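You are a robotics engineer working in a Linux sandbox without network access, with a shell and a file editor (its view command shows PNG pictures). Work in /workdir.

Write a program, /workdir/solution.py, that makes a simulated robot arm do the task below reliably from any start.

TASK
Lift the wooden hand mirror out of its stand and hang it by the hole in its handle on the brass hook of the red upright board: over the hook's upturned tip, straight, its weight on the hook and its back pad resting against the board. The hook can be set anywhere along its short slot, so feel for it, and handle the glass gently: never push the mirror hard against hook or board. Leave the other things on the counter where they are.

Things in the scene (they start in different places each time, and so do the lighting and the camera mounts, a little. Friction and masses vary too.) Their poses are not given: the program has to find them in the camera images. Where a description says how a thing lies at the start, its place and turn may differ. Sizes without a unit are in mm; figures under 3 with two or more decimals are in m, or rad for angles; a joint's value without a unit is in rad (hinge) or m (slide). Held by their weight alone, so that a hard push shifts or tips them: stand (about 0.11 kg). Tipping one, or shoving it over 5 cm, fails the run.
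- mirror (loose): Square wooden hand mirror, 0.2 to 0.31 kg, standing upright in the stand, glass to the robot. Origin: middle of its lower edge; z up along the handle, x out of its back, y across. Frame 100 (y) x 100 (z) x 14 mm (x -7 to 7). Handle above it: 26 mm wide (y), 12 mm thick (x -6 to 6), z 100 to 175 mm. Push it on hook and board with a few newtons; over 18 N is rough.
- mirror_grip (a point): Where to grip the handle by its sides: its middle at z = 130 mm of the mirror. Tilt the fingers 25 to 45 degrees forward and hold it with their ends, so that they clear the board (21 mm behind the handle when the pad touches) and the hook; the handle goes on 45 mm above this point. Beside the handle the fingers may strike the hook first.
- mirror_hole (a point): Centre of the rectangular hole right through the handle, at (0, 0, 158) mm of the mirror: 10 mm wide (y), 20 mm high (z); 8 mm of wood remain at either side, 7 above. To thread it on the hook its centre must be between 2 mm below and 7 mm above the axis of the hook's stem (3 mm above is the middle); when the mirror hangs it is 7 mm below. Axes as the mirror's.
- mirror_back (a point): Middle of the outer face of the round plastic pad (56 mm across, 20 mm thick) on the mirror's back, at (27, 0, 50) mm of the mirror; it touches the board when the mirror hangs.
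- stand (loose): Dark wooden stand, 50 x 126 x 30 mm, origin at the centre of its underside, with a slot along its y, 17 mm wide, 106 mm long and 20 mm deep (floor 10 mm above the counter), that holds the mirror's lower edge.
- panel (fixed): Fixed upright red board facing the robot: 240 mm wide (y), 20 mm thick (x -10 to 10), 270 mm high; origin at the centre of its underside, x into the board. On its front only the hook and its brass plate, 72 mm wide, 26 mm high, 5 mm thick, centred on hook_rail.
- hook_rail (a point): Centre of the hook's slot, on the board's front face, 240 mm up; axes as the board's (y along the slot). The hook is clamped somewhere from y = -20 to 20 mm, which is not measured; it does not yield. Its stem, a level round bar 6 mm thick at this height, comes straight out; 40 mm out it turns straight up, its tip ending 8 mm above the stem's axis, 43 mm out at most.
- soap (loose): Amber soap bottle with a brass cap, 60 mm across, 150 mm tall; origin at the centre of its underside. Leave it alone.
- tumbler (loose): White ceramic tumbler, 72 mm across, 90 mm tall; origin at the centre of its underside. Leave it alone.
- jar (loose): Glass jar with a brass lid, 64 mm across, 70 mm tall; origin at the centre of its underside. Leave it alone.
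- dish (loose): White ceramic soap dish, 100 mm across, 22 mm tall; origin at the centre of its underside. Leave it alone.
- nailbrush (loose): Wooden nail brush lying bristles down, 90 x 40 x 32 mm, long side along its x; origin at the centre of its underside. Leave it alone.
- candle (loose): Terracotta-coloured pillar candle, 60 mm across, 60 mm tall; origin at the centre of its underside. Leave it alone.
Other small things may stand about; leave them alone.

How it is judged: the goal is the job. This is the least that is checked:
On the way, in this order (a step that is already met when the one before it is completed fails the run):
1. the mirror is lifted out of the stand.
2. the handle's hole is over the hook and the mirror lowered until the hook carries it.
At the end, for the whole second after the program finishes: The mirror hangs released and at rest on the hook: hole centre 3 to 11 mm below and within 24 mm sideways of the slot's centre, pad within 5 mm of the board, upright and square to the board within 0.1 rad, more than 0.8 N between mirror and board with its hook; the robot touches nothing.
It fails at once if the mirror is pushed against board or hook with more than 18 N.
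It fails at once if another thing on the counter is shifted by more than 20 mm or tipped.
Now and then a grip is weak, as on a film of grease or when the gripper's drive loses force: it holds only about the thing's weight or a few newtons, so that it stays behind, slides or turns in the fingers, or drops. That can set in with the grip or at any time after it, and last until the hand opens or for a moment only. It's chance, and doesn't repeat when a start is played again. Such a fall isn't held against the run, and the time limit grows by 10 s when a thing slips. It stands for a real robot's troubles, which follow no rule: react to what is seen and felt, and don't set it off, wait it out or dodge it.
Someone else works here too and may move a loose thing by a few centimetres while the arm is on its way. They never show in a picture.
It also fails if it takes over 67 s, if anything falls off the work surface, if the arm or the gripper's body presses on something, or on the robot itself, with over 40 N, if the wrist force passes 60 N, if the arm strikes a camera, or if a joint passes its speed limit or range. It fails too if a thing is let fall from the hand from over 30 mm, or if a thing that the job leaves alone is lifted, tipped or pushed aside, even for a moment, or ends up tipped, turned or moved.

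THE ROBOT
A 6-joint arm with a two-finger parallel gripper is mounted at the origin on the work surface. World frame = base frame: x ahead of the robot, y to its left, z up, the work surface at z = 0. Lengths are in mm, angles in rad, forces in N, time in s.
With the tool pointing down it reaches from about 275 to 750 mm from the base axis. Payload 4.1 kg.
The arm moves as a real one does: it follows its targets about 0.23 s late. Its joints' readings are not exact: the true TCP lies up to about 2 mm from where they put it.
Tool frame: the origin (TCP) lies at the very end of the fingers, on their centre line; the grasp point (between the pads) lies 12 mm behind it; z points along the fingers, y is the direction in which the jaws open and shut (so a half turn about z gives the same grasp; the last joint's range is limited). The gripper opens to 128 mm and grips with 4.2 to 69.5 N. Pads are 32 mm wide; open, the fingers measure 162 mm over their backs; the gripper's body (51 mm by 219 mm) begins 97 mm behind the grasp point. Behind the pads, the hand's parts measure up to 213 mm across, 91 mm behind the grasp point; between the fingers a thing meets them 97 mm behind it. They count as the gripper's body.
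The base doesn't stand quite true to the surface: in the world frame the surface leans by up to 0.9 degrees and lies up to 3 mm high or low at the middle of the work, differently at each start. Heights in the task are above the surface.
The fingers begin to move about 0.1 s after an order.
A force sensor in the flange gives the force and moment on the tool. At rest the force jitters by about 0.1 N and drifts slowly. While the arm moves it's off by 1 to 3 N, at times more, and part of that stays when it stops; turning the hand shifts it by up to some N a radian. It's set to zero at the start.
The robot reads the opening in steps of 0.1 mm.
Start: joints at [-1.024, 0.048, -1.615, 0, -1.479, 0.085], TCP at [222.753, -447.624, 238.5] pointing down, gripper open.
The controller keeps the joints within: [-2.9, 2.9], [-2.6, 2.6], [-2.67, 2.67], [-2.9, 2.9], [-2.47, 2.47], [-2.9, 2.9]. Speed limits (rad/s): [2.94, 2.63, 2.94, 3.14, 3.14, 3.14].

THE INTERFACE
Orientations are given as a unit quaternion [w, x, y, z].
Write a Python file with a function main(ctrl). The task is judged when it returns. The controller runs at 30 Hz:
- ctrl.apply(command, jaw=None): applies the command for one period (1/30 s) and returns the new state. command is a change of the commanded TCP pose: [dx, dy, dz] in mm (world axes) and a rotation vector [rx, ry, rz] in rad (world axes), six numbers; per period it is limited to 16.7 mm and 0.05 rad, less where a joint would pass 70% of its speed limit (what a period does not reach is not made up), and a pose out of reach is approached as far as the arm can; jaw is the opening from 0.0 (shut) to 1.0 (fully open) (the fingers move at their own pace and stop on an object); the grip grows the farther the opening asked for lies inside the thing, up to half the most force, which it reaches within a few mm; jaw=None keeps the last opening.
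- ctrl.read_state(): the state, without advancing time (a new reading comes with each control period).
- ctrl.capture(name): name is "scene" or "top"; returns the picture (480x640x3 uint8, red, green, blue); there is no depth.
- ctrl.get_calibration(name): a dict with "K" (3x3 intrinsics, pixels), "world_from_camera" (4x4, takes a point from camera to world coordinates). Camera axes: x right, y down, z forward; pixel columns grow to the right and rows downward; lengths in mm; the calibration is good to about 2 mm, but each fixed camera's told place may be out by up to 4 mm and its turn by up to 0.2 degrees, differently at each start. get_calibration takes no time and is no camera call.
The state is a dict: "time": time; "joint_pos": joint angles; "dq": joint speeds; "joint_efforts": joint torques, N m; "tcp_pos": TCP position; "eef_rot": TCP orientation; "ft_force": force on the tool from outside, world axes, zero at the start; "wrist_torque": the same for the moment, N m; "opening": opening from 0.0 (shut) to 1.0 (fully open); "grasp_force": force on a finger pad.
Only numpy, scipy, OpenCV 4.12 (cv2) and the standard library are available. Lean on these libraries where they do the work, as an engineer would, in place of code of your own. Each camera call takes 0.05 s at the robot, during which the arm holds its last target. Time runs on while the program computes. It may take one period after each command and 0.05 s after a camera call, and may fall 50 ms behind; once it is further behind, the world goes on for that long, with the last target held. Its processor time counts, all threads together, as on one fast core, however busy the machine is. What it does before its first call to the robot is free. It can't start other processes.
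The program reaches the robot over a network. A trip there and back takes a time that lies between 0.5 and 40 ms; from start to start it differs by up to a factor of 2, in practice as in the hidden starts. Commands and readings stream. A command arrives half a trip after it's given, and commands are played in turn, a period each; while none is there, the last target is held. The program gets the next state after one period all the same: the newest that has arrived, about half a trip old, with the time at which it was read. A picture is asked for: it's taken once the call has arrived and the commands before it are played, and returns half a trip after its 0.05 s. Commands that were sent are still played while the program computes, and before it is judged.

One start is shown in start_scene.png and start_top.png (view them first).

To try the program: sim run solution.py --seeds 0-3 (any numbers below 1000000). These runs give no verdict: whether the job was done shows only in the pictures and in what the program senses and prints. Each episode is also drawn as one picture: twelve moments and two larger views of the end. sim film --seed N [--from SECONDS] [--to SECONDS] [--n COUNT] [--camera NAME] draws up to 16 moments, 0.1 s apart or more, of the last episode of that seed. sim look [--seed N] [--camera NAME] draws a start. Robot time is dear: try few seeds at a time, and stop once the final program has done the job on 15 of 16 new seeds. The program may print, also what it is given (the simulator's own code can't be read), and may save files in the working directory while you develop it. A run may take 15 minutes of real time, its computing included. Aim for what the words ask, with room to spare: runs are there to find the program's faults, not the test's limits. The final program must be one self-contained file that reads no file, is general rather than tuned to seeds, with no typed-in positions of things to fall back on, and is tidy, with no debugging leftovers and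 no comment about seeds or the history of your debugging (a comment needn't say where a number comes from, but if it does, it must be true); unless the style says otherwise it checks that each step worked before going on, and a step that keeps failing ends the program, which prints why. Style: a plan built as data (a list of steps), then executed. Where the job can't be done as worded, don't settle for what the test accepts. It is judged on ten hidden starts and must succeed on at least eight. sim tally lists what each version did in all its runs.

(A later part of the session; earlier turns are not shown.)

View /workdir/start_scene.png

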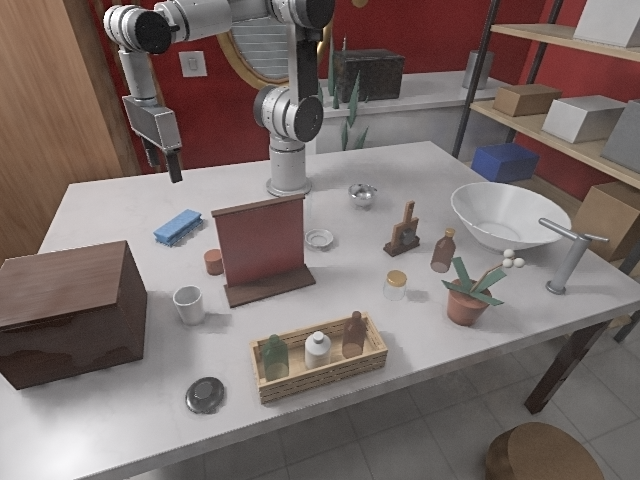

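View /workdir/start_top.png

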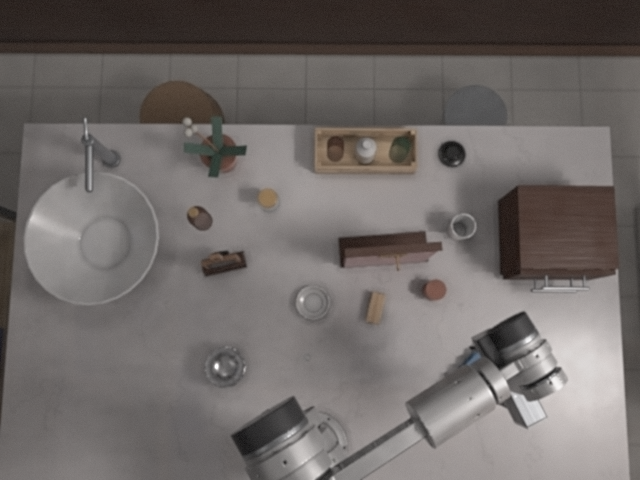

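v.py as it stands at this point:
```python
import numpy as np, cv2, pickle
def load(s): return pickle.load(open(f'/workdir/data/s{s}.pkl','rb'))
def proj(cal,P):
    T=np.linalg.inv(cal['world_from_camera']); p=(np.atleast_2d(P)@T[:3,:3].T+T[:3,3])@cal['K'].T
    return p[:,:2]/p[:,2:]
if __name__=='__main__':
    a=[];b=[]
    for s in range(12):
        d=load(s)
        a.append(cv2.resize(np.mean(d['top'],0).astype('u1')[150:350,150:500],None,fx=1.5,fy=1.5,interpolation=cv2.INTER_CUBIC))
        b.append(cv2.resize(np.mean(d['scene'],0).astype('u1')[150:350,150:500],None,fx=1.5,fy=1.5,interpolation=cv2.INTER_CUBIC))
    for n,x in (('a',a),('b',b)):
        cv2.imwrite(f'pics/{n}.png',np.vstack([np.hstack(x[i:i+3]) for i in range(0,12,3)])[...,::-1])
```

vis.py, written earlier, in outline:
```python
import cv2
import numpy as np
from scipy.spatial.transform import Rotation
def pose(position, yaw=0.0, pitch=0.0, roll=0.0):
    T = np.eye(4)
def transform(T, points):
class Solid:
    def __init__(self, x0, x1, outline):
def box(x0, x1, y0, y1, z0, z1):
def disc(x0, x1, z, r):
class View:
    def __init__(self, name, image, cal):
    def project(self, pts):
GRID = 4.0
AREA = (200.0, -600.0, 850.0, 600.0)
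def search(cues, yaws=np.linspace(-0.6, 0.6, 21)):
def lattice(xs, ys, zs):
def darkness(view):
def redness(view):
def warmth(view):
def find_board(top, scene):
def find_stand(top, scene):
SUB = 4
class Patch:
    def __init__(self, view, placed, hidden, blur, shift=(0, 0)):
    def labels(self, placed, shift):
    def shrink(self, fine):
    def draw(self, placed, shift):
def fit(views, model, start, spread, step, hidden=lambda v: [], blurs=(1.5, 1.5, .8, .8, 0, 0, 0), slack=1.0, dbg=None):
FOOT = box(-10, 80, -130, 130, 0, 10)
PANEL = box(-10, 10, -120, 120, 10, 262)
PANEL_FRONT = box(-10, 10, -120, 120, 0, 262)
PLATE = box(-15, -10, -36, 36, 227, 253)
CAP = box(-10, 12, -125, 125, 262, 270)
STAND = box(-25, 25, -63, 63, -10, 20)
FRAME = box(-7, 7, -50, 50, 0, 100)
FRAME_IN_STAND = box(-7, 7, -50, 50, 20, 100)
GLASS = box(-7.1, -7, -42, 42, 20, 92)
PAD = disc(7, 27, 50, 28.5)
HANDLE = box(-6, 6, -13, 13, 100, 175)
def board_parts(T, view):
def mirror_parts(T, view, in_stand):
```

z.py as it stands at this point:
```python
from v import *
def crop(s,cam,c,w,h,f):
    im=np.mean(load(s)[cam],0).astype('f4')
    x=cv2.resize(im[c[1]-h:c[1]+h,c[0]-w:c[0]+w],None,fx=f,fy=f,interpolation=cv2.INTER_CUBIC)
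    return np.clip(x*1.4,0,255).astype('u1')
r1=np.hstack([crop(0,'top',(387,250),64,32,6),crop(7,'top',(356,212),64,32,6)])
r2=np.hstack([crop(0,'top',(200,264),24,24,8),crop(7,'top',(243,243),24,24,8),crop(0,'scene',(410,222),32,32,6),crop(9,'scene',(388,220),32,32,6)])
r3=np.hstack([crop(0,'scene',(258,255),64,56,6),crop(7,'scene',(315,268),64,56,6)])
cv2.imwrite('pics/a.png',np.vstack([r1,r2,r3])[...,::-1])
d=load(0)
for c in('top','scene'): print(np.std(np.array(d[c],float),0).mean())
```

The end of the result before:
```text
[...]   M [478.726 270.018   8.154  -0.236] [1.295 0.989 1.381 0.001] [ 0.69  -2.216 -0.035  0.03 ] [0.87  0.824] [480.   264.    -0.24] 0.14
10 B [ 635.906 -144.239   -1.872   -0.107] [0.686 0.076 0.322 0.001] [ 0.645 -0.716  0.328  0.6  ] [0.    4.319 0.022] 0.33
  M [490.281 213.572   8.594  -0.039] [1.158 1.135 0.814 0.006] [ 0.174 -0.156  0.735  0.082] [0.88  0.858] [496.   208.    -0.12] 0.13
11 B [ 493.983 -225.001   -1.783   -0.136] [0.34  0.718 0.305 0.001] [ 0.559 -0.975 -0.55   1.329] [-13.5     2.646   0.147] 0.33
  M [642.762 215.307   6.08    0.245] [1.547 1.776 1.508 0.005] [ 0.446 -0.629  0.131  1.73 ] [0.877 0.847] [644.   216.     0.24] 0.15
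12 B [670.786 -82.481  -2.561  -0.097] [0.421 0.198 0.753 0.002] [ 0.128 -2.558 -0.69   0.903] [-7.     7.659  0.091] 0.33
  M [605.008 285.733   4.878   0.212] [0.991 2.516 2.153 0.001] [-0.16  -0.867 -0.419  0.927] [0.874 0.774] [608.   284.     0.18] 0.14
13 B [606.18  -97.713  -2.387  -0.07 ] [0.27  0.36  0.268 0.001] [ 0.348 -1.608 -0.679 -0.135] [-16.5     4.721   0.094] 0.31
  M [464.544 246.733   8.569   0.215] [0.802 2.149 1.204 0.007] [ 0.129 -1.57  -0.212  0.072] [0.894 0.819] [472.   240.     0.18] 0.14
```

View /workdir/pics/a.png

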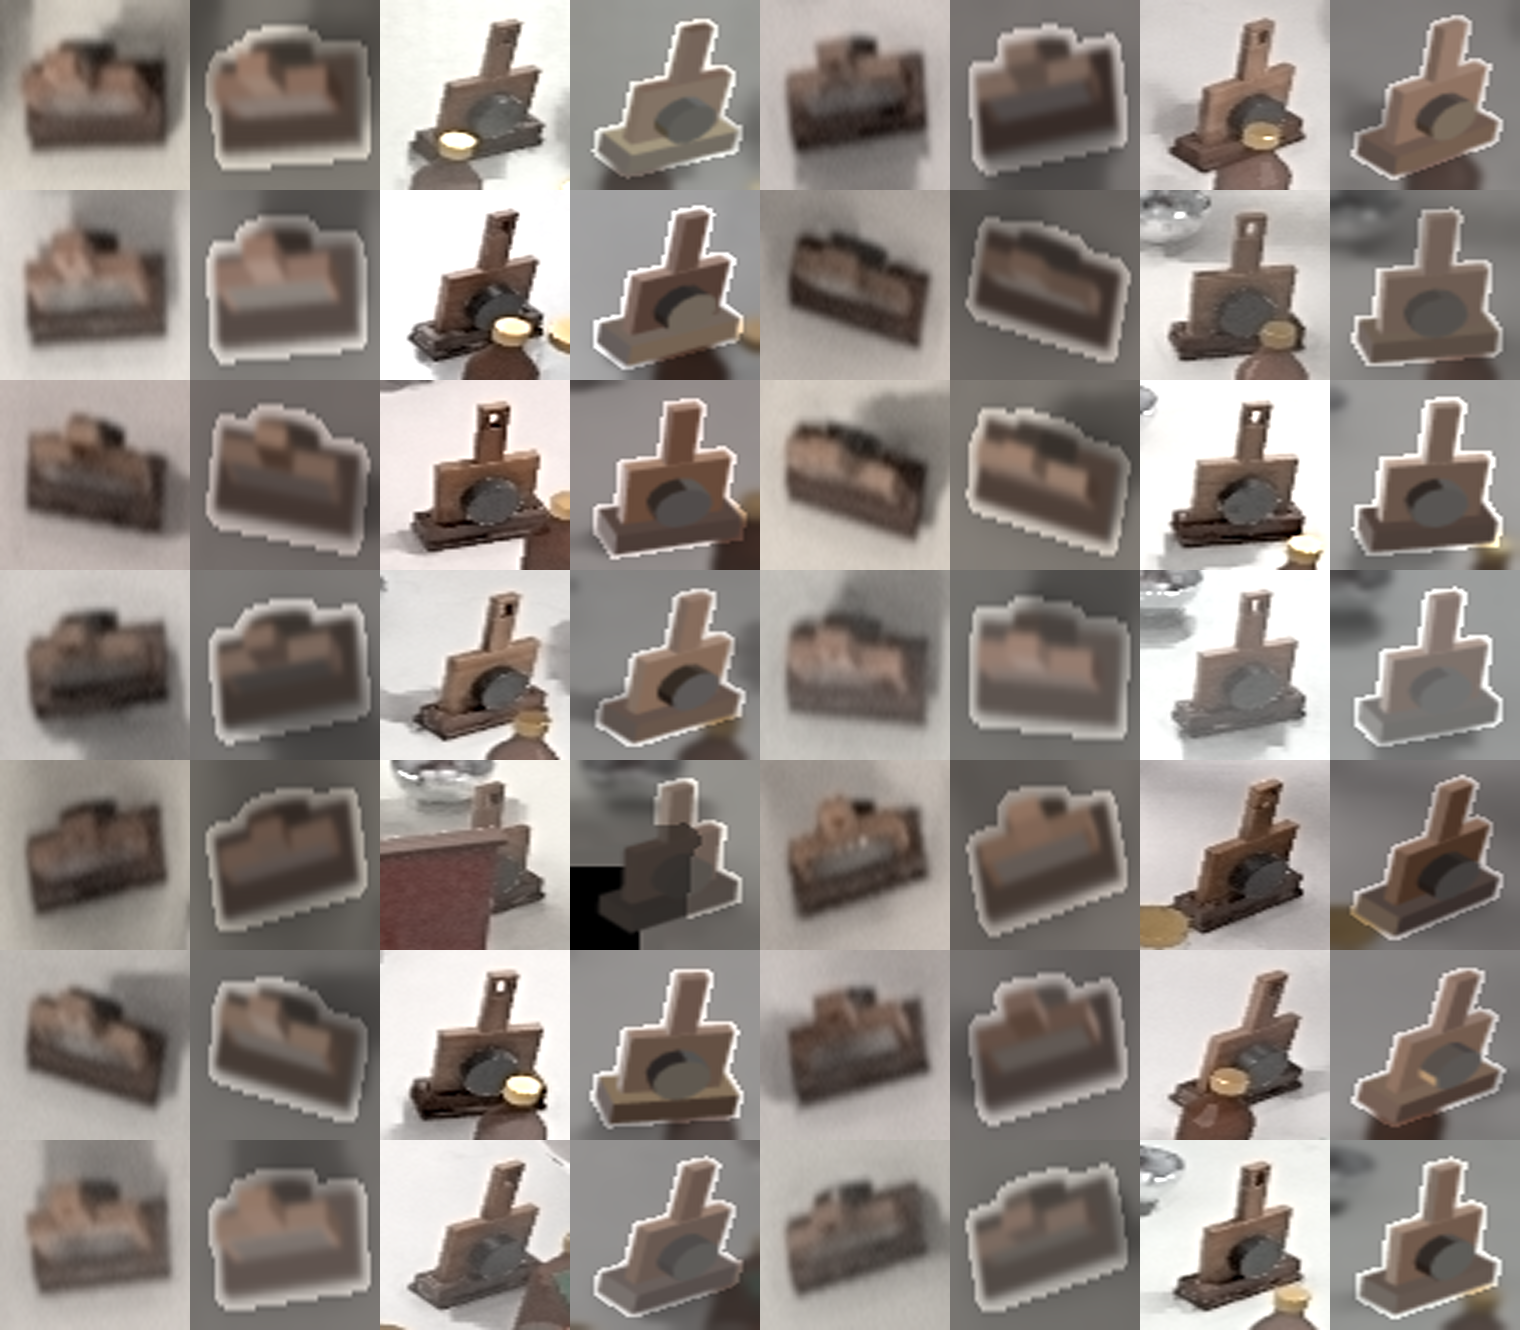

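```bash
cd /workdir; cat > rec.py <<'E'

_main = main
def main(ctrl):
    import pickle, hashlib
    class Rec:
        def __init__(s): s.log=[]; s.imgs=[]
        def apply(s,c,jaw=None):
            st=ctrl.apply(c,jaw); s.log.append(dict(st,cmd=np.array(c),jaw=jaw)); return st
        def read_state(s): return ctrl.read_state()
        def get_calibration(s,n): return ctrl.get_calibration(n)
        def capture(s,n):
            im=ctrl.capture(n); s.imgs.append((n,ctrl.read_state(),im)); return im
    r=Rec()
    try: _main(r)
    finally:
        r.capture('top'); r.capture('scene')
        cal={n:ctrl.get_calibration(n) for n in('top','scene')}
        name="/workdir/data/r_%s.pkl"%hashlib.md5(np.array(cal["top"]["world_from_camera"]).tobytes()).hexdigest()[:6]
        pickle.dump(dict(log=r.log,imgs=r.imgs,cal=cal),open(name,'wb')); print(name)
E
cat > go.sh <<'E'
#!/bin/bash
# usage: go.sh "files" seeds
cat $1 rec.py > dev.py; sim run dev.py --seeds $2 | tee last.log
python3 - <<'P'
import re,os
t=open('last.log').read()
for s,n in re.findall(r'seed (\d+):.*?(/workdir/data/r_\w+\.pkl)',t,re.S): os.rename(n,f'data/run{s}.pkl')
P
E
chmod +x go.sh
cat > e1.py <<'E'
np.set_printoptions(precision=3,suppress=True,linewidth=200)
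def tcp(st):
    T=np.eye(4); T[:3,:3]=Rotation.from_quat(st['eef_rot'],scalar_first=True).as_matrix(); T[:3,3]=st['tcp_pos']; return T
class Arm:
    def __init__(s,ctrl): s.c=ctrl; s.st=ctrl.read_state(); s.T=tcp(s.st)
    def to(s,T,jaw=None):
        s.st=s.c.apply(np.r_[T[:3,3]-s.T[:3,3],Rotation.from_matrix(T[:3,:3]@s.T[:3,:3].T).as_rotvec()],jaw); s.T=T.copy()
    def wait(s,t,jaw=None):
        F=[]
        for _ in range(round(t*30)): s.to(s.T,jaw); F.append(s.st['ft_force'])
        return np.mean(F,0)
    def move(s,G,t):
        A=s.T.copy(); rv=Rotation.from_matrix(G[:3,:3]@A[:3,:3].T).as_rotvec(); n=round(t*30)
        for u in np.arange(1,n+1)/n:
            u=u**3*(10-15*u+6*u*u); T=np.eye(4); T[:3,:3]=Rotation.from_rotvec(rv*u).as_matrix()@A[:3,:3]; T[:3,3]=A[:3,3]*(1-u)+u*G[:3,3]; s.to(T)
    def guard(s,d,v,dist,lim):
        f0=s.wait(.3)
        for i in range(int(dist/v*30)):
            s.to(pose(d*v/30)@s.T)
            if np.linalg.norm(s.st['ft_force']-f0)>lim: print('contact',s.st['time'],i*v/30,s.st['ft_force']-f0); return True
def main(ctrl):
    look=lambda:[View(n,ctrl.capture(n),ctrl.get_calibration(n)) for n in('top','scene')]
    a=Arm(ctrl); V=look(); b,_=find_board(*V); m,_=find_stand(*V)
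    p,sh,q=fit(V,lambda p,v:board_parts(pose(p[:3],p[3]),v),np.r_[b[:2],0,b[2]],[20,20,2.5,.2],[1.5,1.5,1.5,.015],blurs=(2.5,1.5,1.5,.8,.8,0,0,0)); B=pose(p[:3],p[3])
    pm,shm,qm=fit(V,lambda p,v:mirror_parts(pose(p[:3],p[3]),v,True),np.r_[m[:2],10,m[2]],[20,20,2.5,.3],[1.5,1.5,1.5,.03],hidden=lambda v:board_parts(B,v),blurs=(1.5,1.5,.8,.8,0,0,0,0)); M=pose(pm[:3],pm[3])
    hy=find_hook(V[0],B,sh[:2])[0]; print(p,sh,pm,shm,hy)
    G=pose((-2,0,130),0,-np.radians(33),np.pi)@pose((0,0,12))
    a.move(pose((0,0,100))@a.T,.8)
    a.move(M@pose((-70,0,170))@G,3); a.move(M@pose((-45,0,40))@G,1); a.wait(.5); look()
    a.move(M@G,1); a.wait(.5,.45); look()
    for j in np.linspace(.45,.1,45): a.to(a.T,j)
    a.wait(.5,0); look()
    a.move(pose((0,0,10))@a.T,.6); a.wait(.6); look()
    a.move(pose((0,0,40))@a.T,.8); a.move(pose((-30,0,150))@a.T,1.2)
    a.move(B@pose((-110,hy,215))@G,2.5); a.wait(.6); V=look()
    H=tcp(a.st)@np.linalg.inv(G)
    for v,s in zip(V,sh.reshape(2,2)): v.P[:2]+=s[:,None]*v.P[2]
    d,s2,q=fit(V,lambda p,v:mirror_parts(H@pose(p[:3],*p[3:]),v,False),np.zeros(6),[10,10,10,.02,.1,.02],[1.5,1.5,1.5,.03,.03,.03],hidden=lambda v:board_parts(B,v)+[(tcp(a.st),box(-17,17,-32,32,-100,1))],slack=.1)
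    print('inhand',d,q)
    G=np.linalg.inv(H@pose(d[:3],*d[3:]))@a.T
    a.move(B@pose((-70,hy,85))@G,1.5); a.wait(.5); look()
    a.guard(B[:3,0],4,45,2.5); a.wait(1.0); look()
    a.move(pose(-B[:3,0]*1.5)@a.T,.5); a.wait(.5)
    a.guard(B[:3,1],2,8,2.); a.wait(1); a.move(pose(-B[:3,1]*2)@a.T,.5); a.wait(.5)
    a.guard(-B[:3,2],4,18,2.5); a.wait(1); look()
    a.wait(1,.4); a.move(a.T@pose((0,0,-70)),1.5); a.wait(.5)
E
./go.sh "vis.py e1.py" 0
cat > pl.py <<'E'
import sys,pickle,numpy as np,cv2
d=pickle.load(open(f'data/run{sys.argv[1]}.pkl','rb')); L=d['log']
g=lambda k:np.array([l[k] for l in L]); t=g('time')
t0,t1=(float(sys.argv[2]),float(sys.argv[3])) if len(sys.argv)>2 else (0,t[-1])
m=(t>=t0)&(t<=t1); c=np.cumsum(g('cmd')[:,:3],0)+L[0]['tcp_pos']; p=g('tcp_pos')
rows=[('pos/cmd',np.c_[p-p[m][0],c-p[m][0]]),('F',g('ft_force')),('M',g('wrist_torque')),('grip N, open mm',np.c_[g('grasp_force'),np.minimum(g('opening')*128,60)])]
W,H=1500,270; out=[]
for n,y in rows:
    im=np.full((H,W,3),255,'u1'); y=y[m]; lo,hi=y.min(),y.max()+1e-6
    for v in np.linspace(lo,hi,6):
        yy=int(H-15-(v-lo)/(hi-lo)*(H-30)); cv2.line(im,(50,yy),(W,yy),(225,)*3); cv2.putText(im,'%.2f'%v,(0,yy),0,.4,(0,0,0))
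    for v in np.arange(np.ceil(t0),t1):
        xx=int(50+(v-t0)/(t1-t0)*(W-60)); cv2.line(im,(xx,0),(xx,H),(225,)*3); cv2.putText(im,'%d'%v,(xx,H-2),0,.4,(0,0,0))
    for k in range(y.shape[1]):
        cv2.polylines(im,[np.c_[50+(t[m]-t0)/(t1-t0)*(W-60),H-15-(y[:,k]-lo)/(hi-lo)*(H-30)].astype('i4')],0,[(0,0,220),(0,150,0),(220,0,0),(170,170,255),(150,220,150),(255,170,170)][k],1,cv2.LINE_AA)
    cv2.putText(im,n,(60,15),0,.5,(0,0,0)); out.append(im)
cv2.imwrite('pics/p.png',np.vstack(out)); print(g('joint_pos').min(0),g('joint_pos').max(0))
E
python3 pl.py 0
```

View /workdir/pics/p.png

```text
seed 0: ran (38.58 s, 0.67 s of it while the program computed)
  peaks (forces smoothed over 0.04 s; joint_speed as a share of its limit): {'wrist_N': 6.39, 'joint_speed': 0.67}
  printed:
    [ 541.33  -209.359    2.476   -0.15 ] [-0.361 -1.638 -0.565 -1.067] [527.871 313.429  10.27    0.038] [ 0.052 -1.424  0.257 -1.496] 11.5
    inhand [-11.465   2.208   1.869   0.008   0.093   0.002] [np.float32(0.67614985), np.float32(0.9038205)]
    contact 25.7 27.333333333333332 [-3.044  0.267  0.603]
    contact 28.5833 0.8666666666666667 [ 1.788 -0.567 -0.801]
    contact 32.9833 8.266666666666667 [-1.512 -0.347  2.017]
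    /workdir/data/r_260e8f.pkl
seed 0 drawn, picture: /workdir/pics/film_15_0.png
1 run
[-1.02410038 -0.73659394 -2.32722499 -0.64136583 -1.68338326 -0.39530772] [ 0.97678029  0.05036731 -1.40866043  0.24457705 -0.6823007   1.22698367]
```

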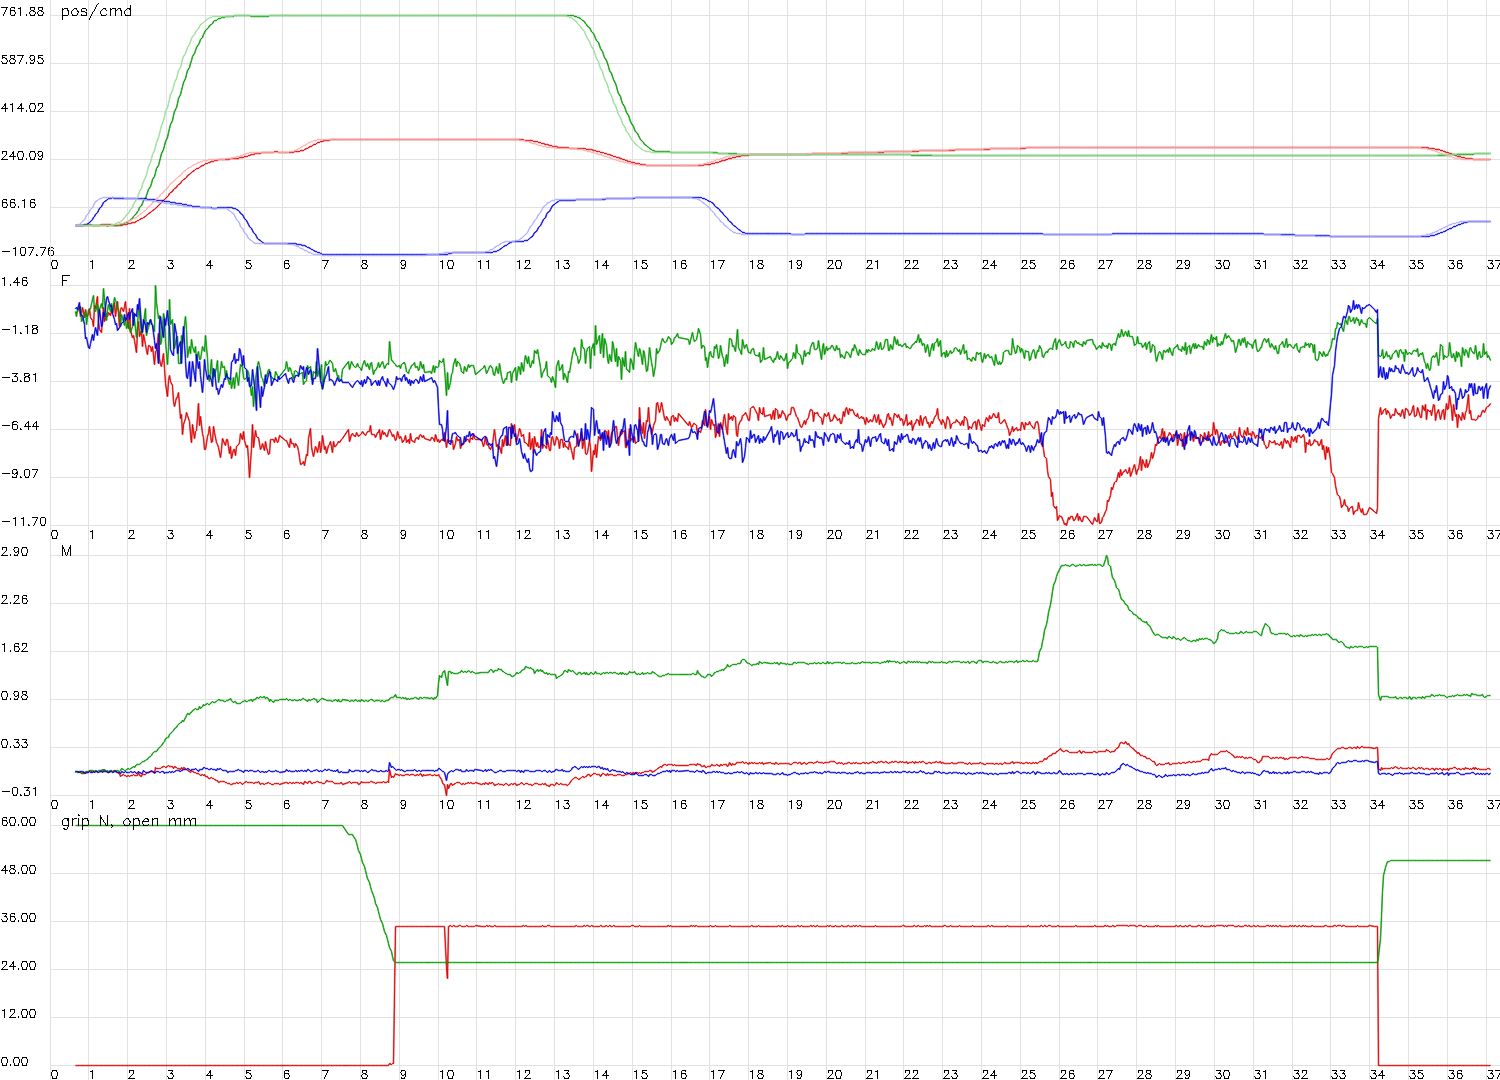

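```bash
cd /workdir; python3 pl.py 0 24 35; cat > im.py <<'E'
import sys,pickle,numpy as np,cv2
from v import proj
d=pickle.load(open(f'data/run{sys.argv[1]}.pkl','rb')); out=[]
for n,st,im in d['imgs'][2:]:
    c=proj(d['cal'][n],st['tcp_pos']-[0,0,40])[0]
    x=cv2.resize(cv2.getRectSubPix(im,(100,100),tuple(np.rint(c)+.5)),(380,380),interpolation=cv2.INTER_CUBIC); cv2.putText(x,'%.1f'%st['time'],(5,20),0,.6,(255,255,0)); out.append(x)
out=out[-16:]
while len(out)%4: out.append(out[0]*0)
cv2.imwrite('pics/a.png',np.vstack([np.hstack(out[i:i+4]) for i in range(0,len(out),4)])[...,::-1])
E
python3 im.py 0
```

View /workdir/pics/film_15_0.png

View /workdir/pics/p.png

View /workdir/pics/a.png

```text
[-1.02410038 -0.73659394 -2.32722499 -0.64136583 -1.68338326 -0.39530772] [ 0.97678029  0.05036731 -1.40866043  0.24457705 -0.6823007   1.22698367]
```

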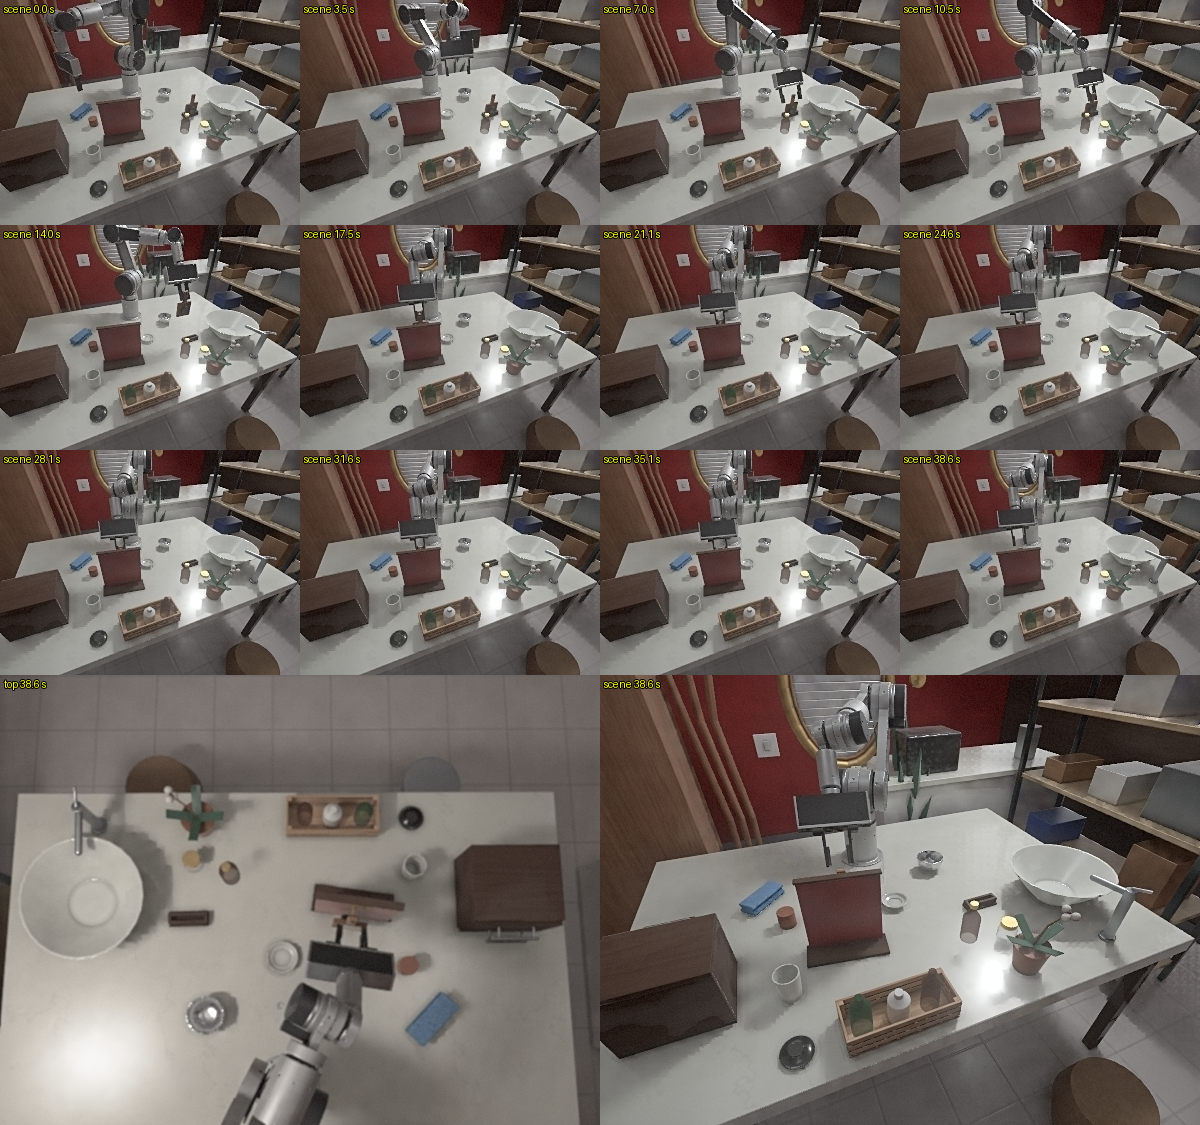

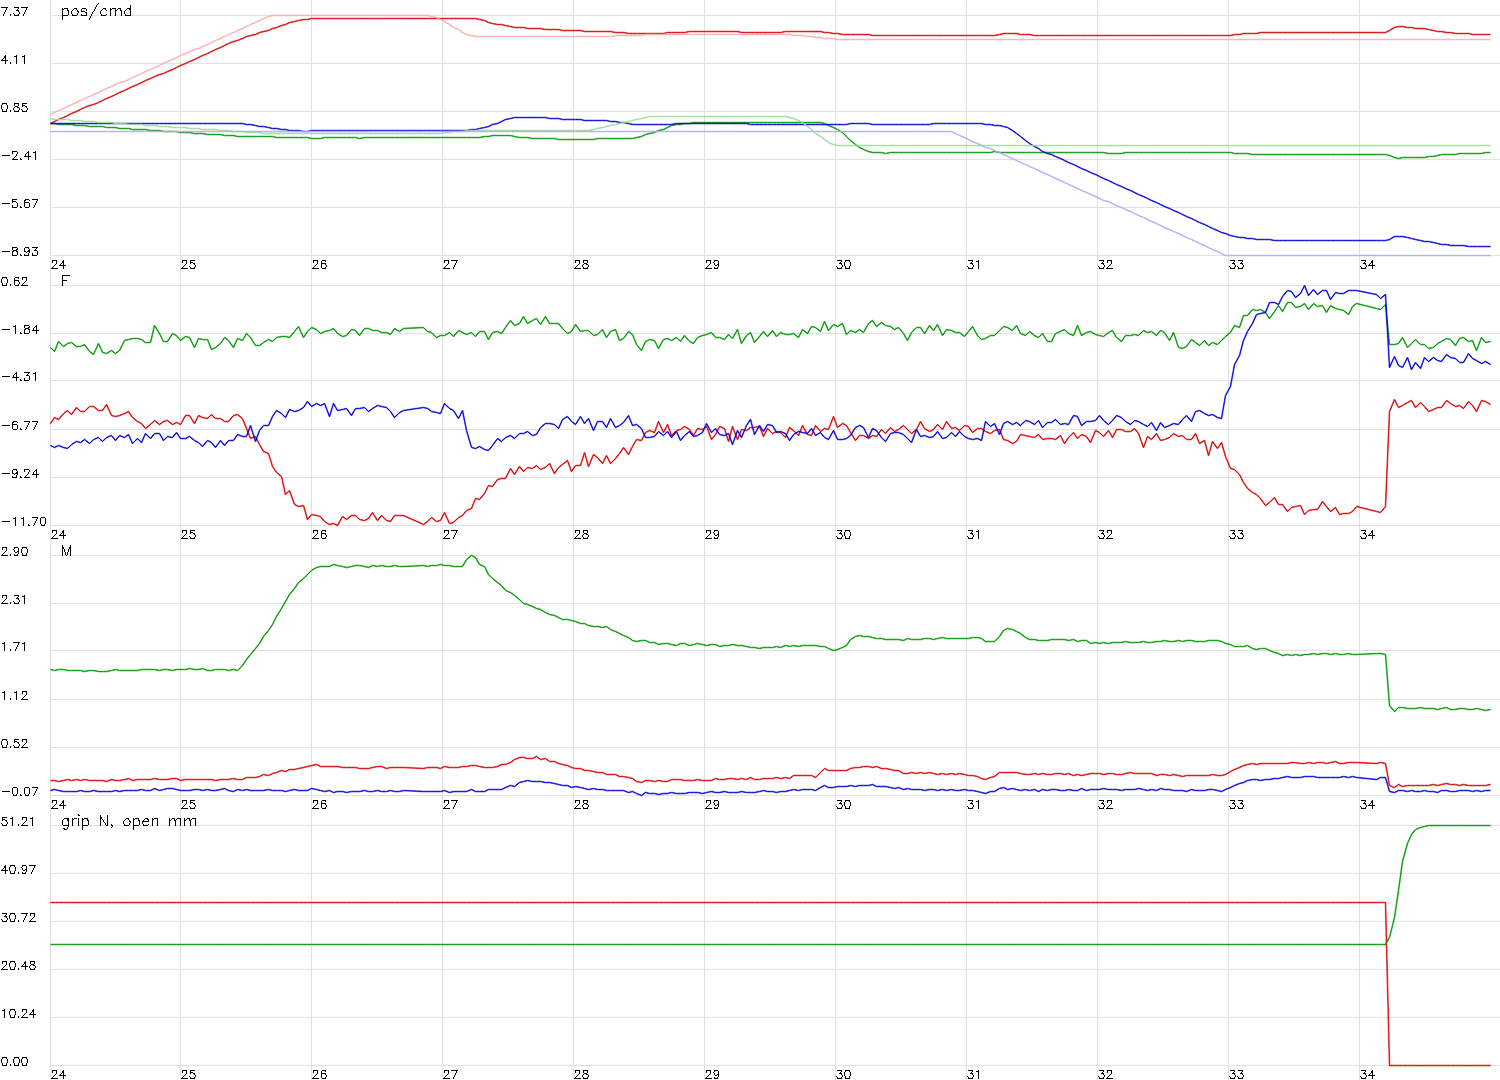

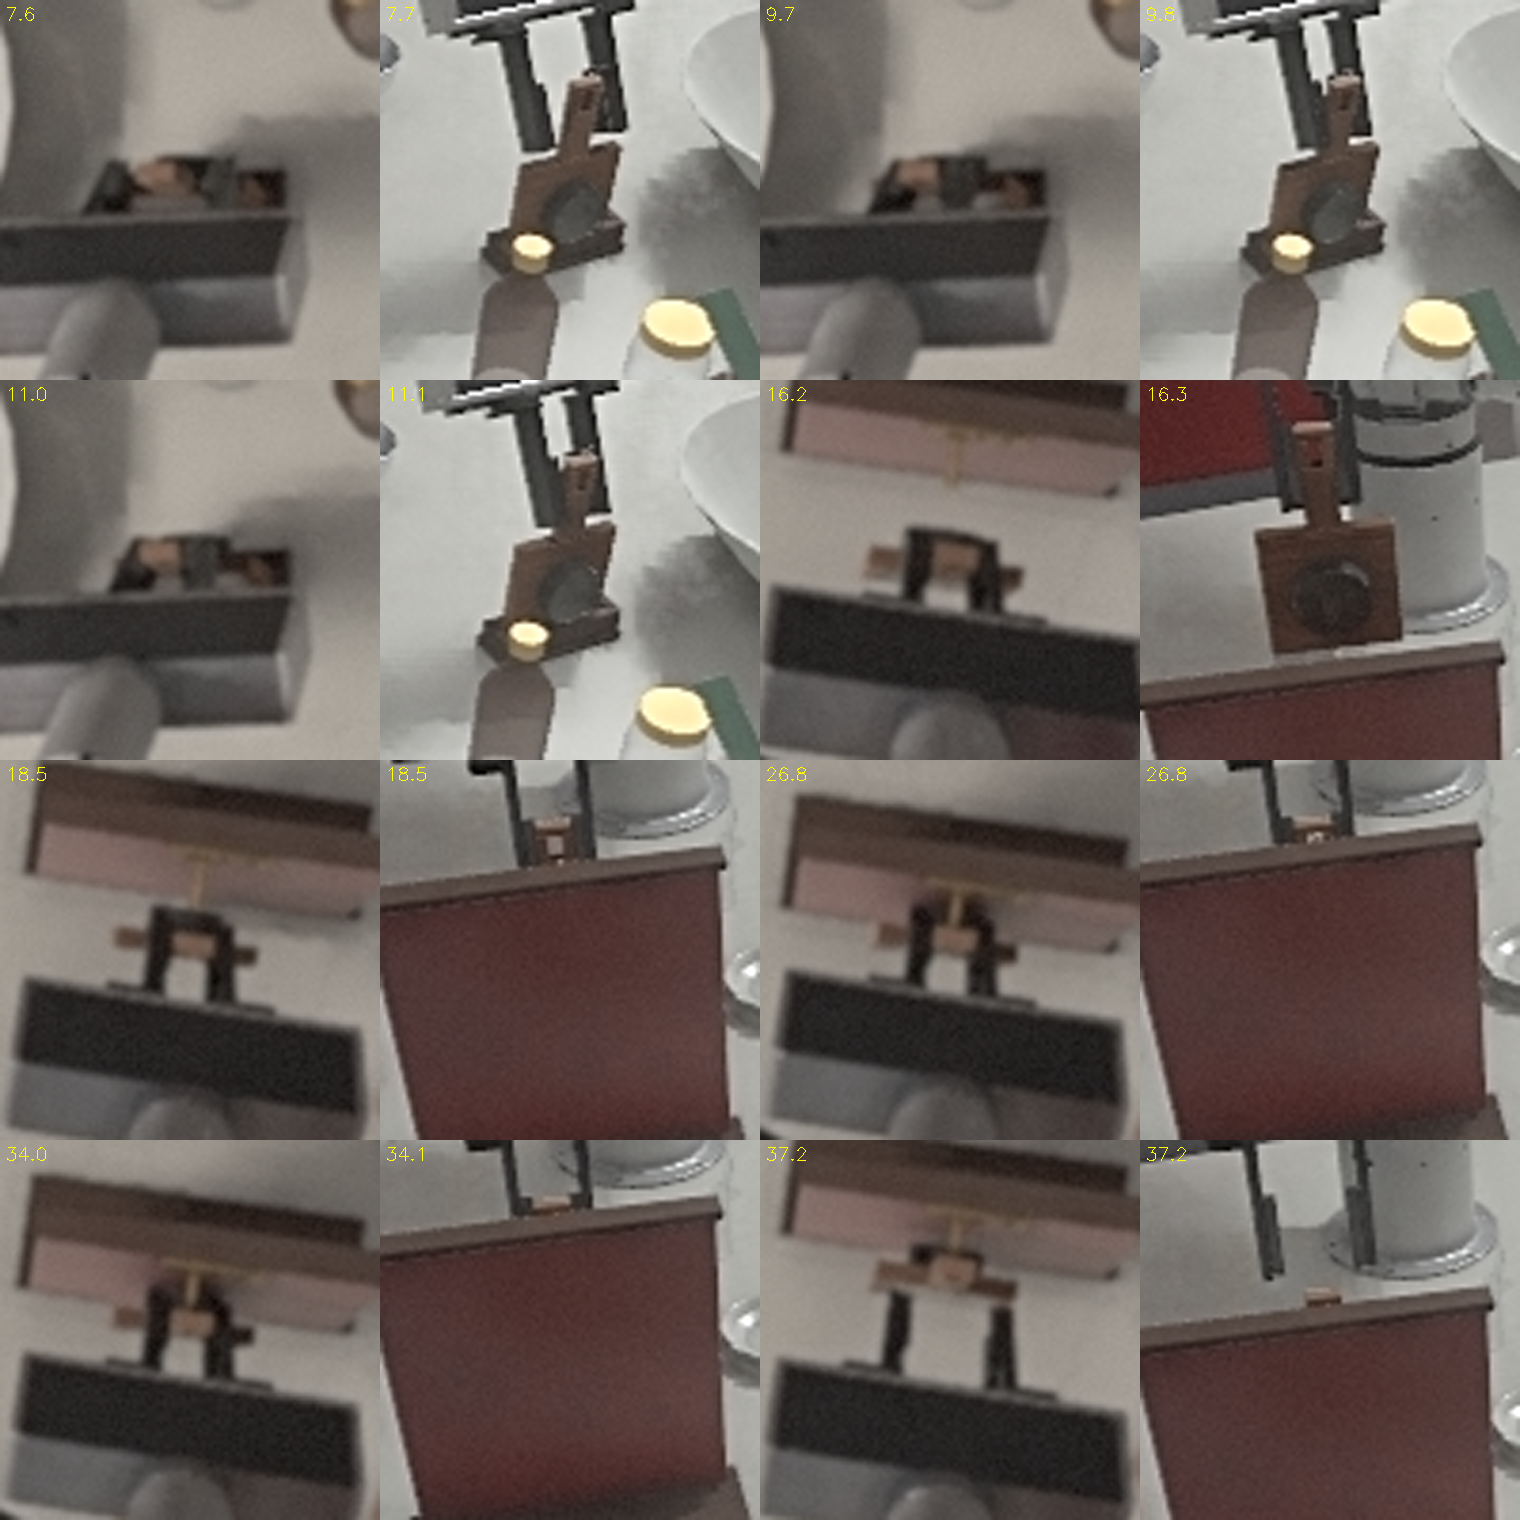

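```bash
cd /workdir; cat > kin.py <<'E'
import pickle,numpy as np
from vis import *
from scipy.optimize import least_squares
np.set_printoptions(precision=2,suppress=True,linewidth=200)
L=pickle.load(open('data/run0.pkl','rb'))['log'][:560:4]
Q=np.array([l['joint_pos'] for l in L]);P=np.array([l['tcp_pos'] for l in L]);R=Rotation.from_quat([l['eef_rot'] for l in L],scalar_first=True)
import itertools
def chain(q,sg):
    r=Rotation.identity();out=[]
    for a,s,x in zip('zyyzyz',sg,q): r=r*Rotation.from_euler(a,s*x); out.append(r)
    return out
best=min(((np.std([(chain(q,sg)[-1].inv()*r).as_matrix() for q,r in zip(Q[::10],R[::10])],0).sum(),sg) for sg in itertools.product([1],[1],[1,-1],[1,-1],[1,-1],[1,-1])));print(best);sg=best[1]
E=chain(Q[0],sg)[-1].inv()*R[0]
def A(q):
    c=[r.as_matrix() for r in chain(q,sg)]
    return np.c_[c[0],c[1][:,[0,2]],c[2][:,[0,2]],c[3][:,1],c[4][:,[0,2]]]
x,res,*_=np.linalg.lstsq(np.vstack([A(q) for q in Q]),P.ravel(),rcond=None);print(x,res)
for tilt in(33,40):
  G=pose((-2,0,130),0,-np.radians(tilt),np.pi)@pose((0,0,12))
  for pos,yaw,off in[((450,120,10),.25,(0,0,0)),((450,120,10),-.25,(-45,0,40)),((450,120,10),.25,(-45,0,40)),((480,160,10),.25,(-45,0,40)),((450,120,10),.25,(-45,0,70)),((660,330,10),-.25,(0,0,0)),((490,-60,0),-.15,(-70,0,85)),((490,-60,0),-.15,(-110,0,215)),((680,-270,0),.15,(-37,0,75))]:
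    T=pose(pos,yaw)@pose(off)@G
    s=least_squares(lambda q:np.r_[(A(q)@x-T[:3,3])/300,(chain(q,sg)[-1]*E*Rotation.from_matrix(T[:3,:3]).inv()).as_rotvec()],Q[60]); print(tilt,pos,yaw,off,s.x,round(s.cost,5))
E
python3 kin.py
cat > t4.py <<'E'
from vis import *
import pickle
exec(open('e1.py').read().split('class Arm')[0])
d=pickle.load(open('data/run0.pkl','rb')); I=d['imgs']; ims=[]
for k in (2,len(I)-2):
    V=[View(n,im,d['cal'][n]) for n,st,im in I[k:k+2]]; st=I[k][1]; T=tcp(st); w=st['opening']*64
    def hm(p,v):
        H=pose(p[:3])@T; t1,L1,fx,t2,z0=p[3:]
        side=(v.eye-H[:3,3])@H[:3,1]
        parts=[box(-fx,fx,-w-t2,-w-t1,-103,z0),box(-16,16,-w-t1,-w,-L1,0),box(-16,16,w,w+t1,-L1,0),box(-fx,fx,w+t1,w+t2,-103,z0)]
        return [(H,s) for s in (parts if side>0 else parts[::-1])]
    dbg={}
    print(fit(V,hm,np.r_[0,0,0,6,55,15,14,-2],[5]*8,[1.]*8,hidden=lambda v:[(T,box(-28,28,-112,112,-200,-98))],blurs=(1.5,.8,.8)+(0,)*12,dbg=dbg))
    ims.append(np.hstack([cv2.resize(x,(380,380),interpolation=cv2.INTER_CUBIC) for n in dbg for x in dbg[n]]))
cv2.imwrite('pics/a.png',np.clip(np.vstack(ims)*1.5,0,255).astype('u1')[...,::-1])
E
python3 t4.py
```

View /workdir/pics/a.png

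```text
(np.float64(8.714951477721383e-16), (1, 1, -1, 1, -1, 1))
[  0.    17.42 317.53   0.   364.32  -0.   482.67 -59.84  -0.   398.63] [0.]
33 (450, 120, 10) 0.25 (0, 0, 0) [ 0.43 -0.61 -2.52 -0.16 -0.67  0.28] 0.0
33 (450, 120, 10) -0.25 (-45, 0, 40) [ 0.86 -0.58 -2.47 -0.59 -1.06  1.36] 0.0
33 (450, 120, 10) 0.25 (-45, 0, 40) [ 0.48 -0.86 -2.56 -0.16 -0.89  0.29] 0.0
33 (480, 160, 10) 0.25 (-45, 0, 40) [ 0.56 -0.67 -2.48 -0.23 -0.8   0.43] 0.0
33 (450, 120, 10) 0.25 (-45, 0, 70) [ 0.48 -0.87 -2.5  -0.15 -0.96  0.28] 0.0
33 (660, 330, 10) -0.25 (0, 0, 0) [ 0.75  0.41 -1.63 -0.64 -0.87  1.37] 0.0
33 (490, -60, 0) -0.15 (-70, 0, 85) [ 0.11 -0.86 -2.48 -0.17 -0.96  0.32] 0.0
33 (490, -60, 0) -0.15 (-110, 0, 215) [ 0.18 -0.95 -2.25 -0.18 -1.29  0.33] 0.0
33 (680, -270, 0) 0.15 (-37, 0, 75) [-0.55  0.19 -1.63  0.46 -0.91 -0.91] 0.0
40 (450, 120, 10) 0.25 (0, 0, 0) [ 0.46 -0.75 -2.66 -0.26 -0.56  0.38] 0.0
40 (450, 120, 10) -0.25 (-45, 0, 40) [ 0.97 -0.62 -2.57 -0.76 -1.07  1.56] 0.0
40 (450, 120, 10) 0.25 (-45, 0, 40) [ 0.52 -1.06 -2.7  -0.23 -0.83  0.37] 0.0
40 (480, 160, 10) 0.25 (-45, 0, 40) [ 0.61 -0.82 -2.62 -0.35 -0.7   0.55] 0.0
40 (450, 120, 10) 0.25 (-45, 0, 70) [ 0.52 -1.06 -2.64 -0.22 -0.9   0.35] 0.0
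40 (660, 330, 10) -0.25 (0, 0, 0) [ 0.79  0.39 -1.74 -0.86 -0.82  1.59] 0.0
40 (490, -60, 0) -0.15 (-70, 0, 85) [ 0.17 -1.04 -2.62 -0.26 -0.9   0.41] 0.0
40 (490, -60, 0) -0.15 (-110, 0, 215) [ 0.26 -1.11 -2.37 -0.27 -1.24  0.41] 0.0
40 (680, -270, 0) 0.15 (-37, 0, 75) [-0.61  0.15 -1.72  0.64 -0.83 -1.09] 0.0
(array([ 3.924, -4.75 , 11.748, 11.051, 53.272, 15.585, 14.974,  1.715]), array([-1.823,  0.712, -0.498, -0.512]), [np.float32(0.72239953), np.float32(0.8494982)])
(array([ 0.797,  1.928, 10.99 ,  6.89 , 56.878, 17.4  , 15.36 , -0.577]), array([-0.226,  1.111, -0.824,  1.001]), [np.float32(0.8410363), np.float32(0.7888605)])
```

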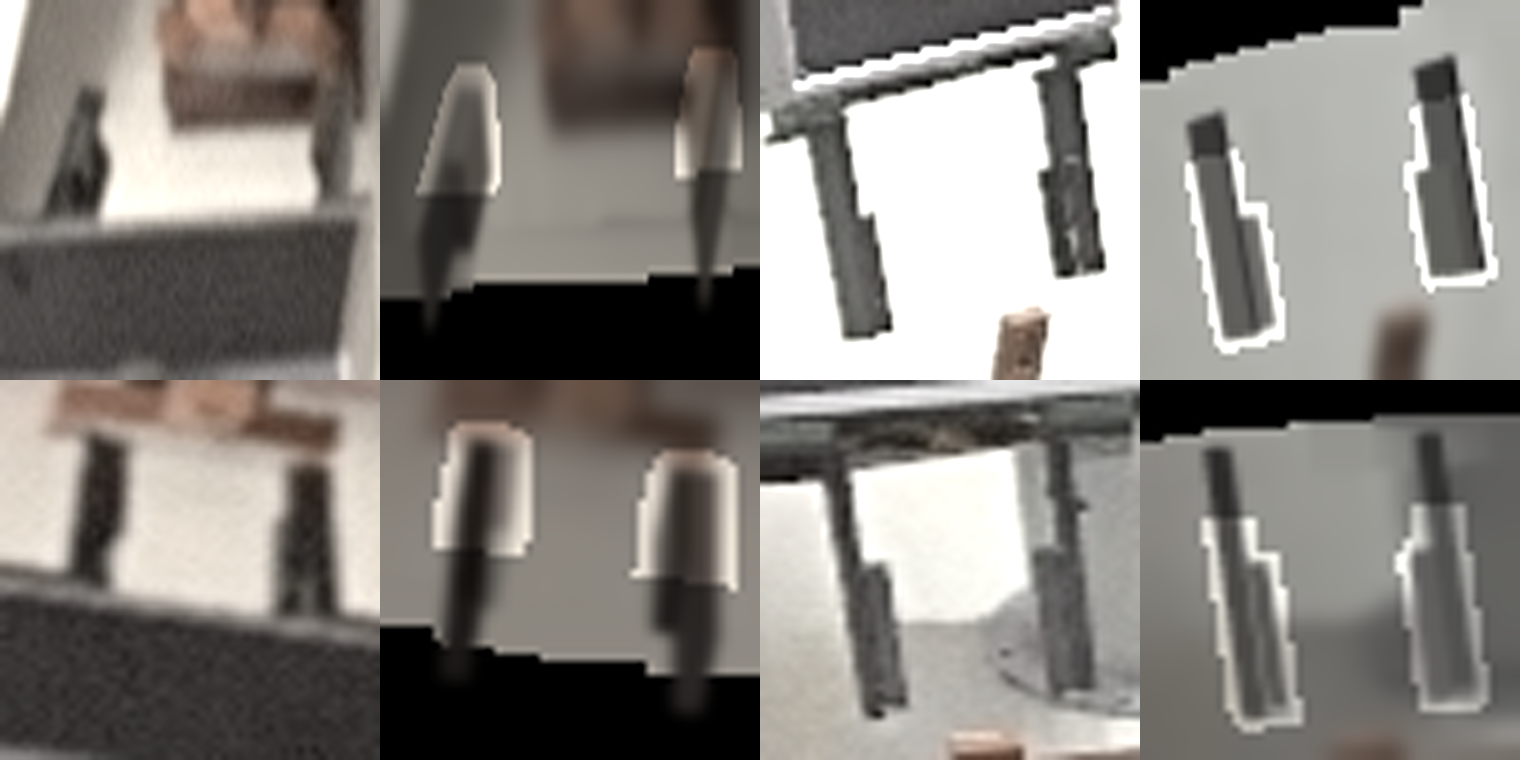

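```bash
cd /workdir; cat > t5.py <<'E'
from vis import *
import pickle
exec(open('e1.py').read().split('class Arm')[0])
d=pickle.load(open('data/run0.pkl','rb')); I=d['imgs']; out=[]
for k in (0,1,2,3,6,7,10,11,12,13,len(I)-2,len(I)-1):
    n,st,im=I[k]; v=View(n,im,d['cal'][n]); T=tcp(st); w=st['opening']*64
    c=np.rint(v.project(transform(T,(0,0,-30)))).astype(int)-38
    x=np.clip(cv2.resize(im[c[1]:c[1]+76,c[0]:c[0]+76],None,fx=5,fy=5,interpolation=cv2.INTER_CUBIC)*1.5,0,255).astype('u1')
    for s in (box(-16,16,w,w+17,-109,0),box(-16,16,-w-17,-w,-109,0),box(-25.5,25.5,-109.5,109.5,-190,-109)):
        p=(v.project(transform(T,s.corners))-c+.5)*5-.5
        for f in s.faces: cv2.polylines(x,[np.rint(p[f]).astype('i4')],1,(0,255,0))
    out.append(x)
cv2.imwrite('pics/a.png',np.vstack([np.hstack(out[i:i+4]) for i in range(0,len(out),4)])[...,::-1])
E
python3 t5.py
```

View /workdir/pics/a.png

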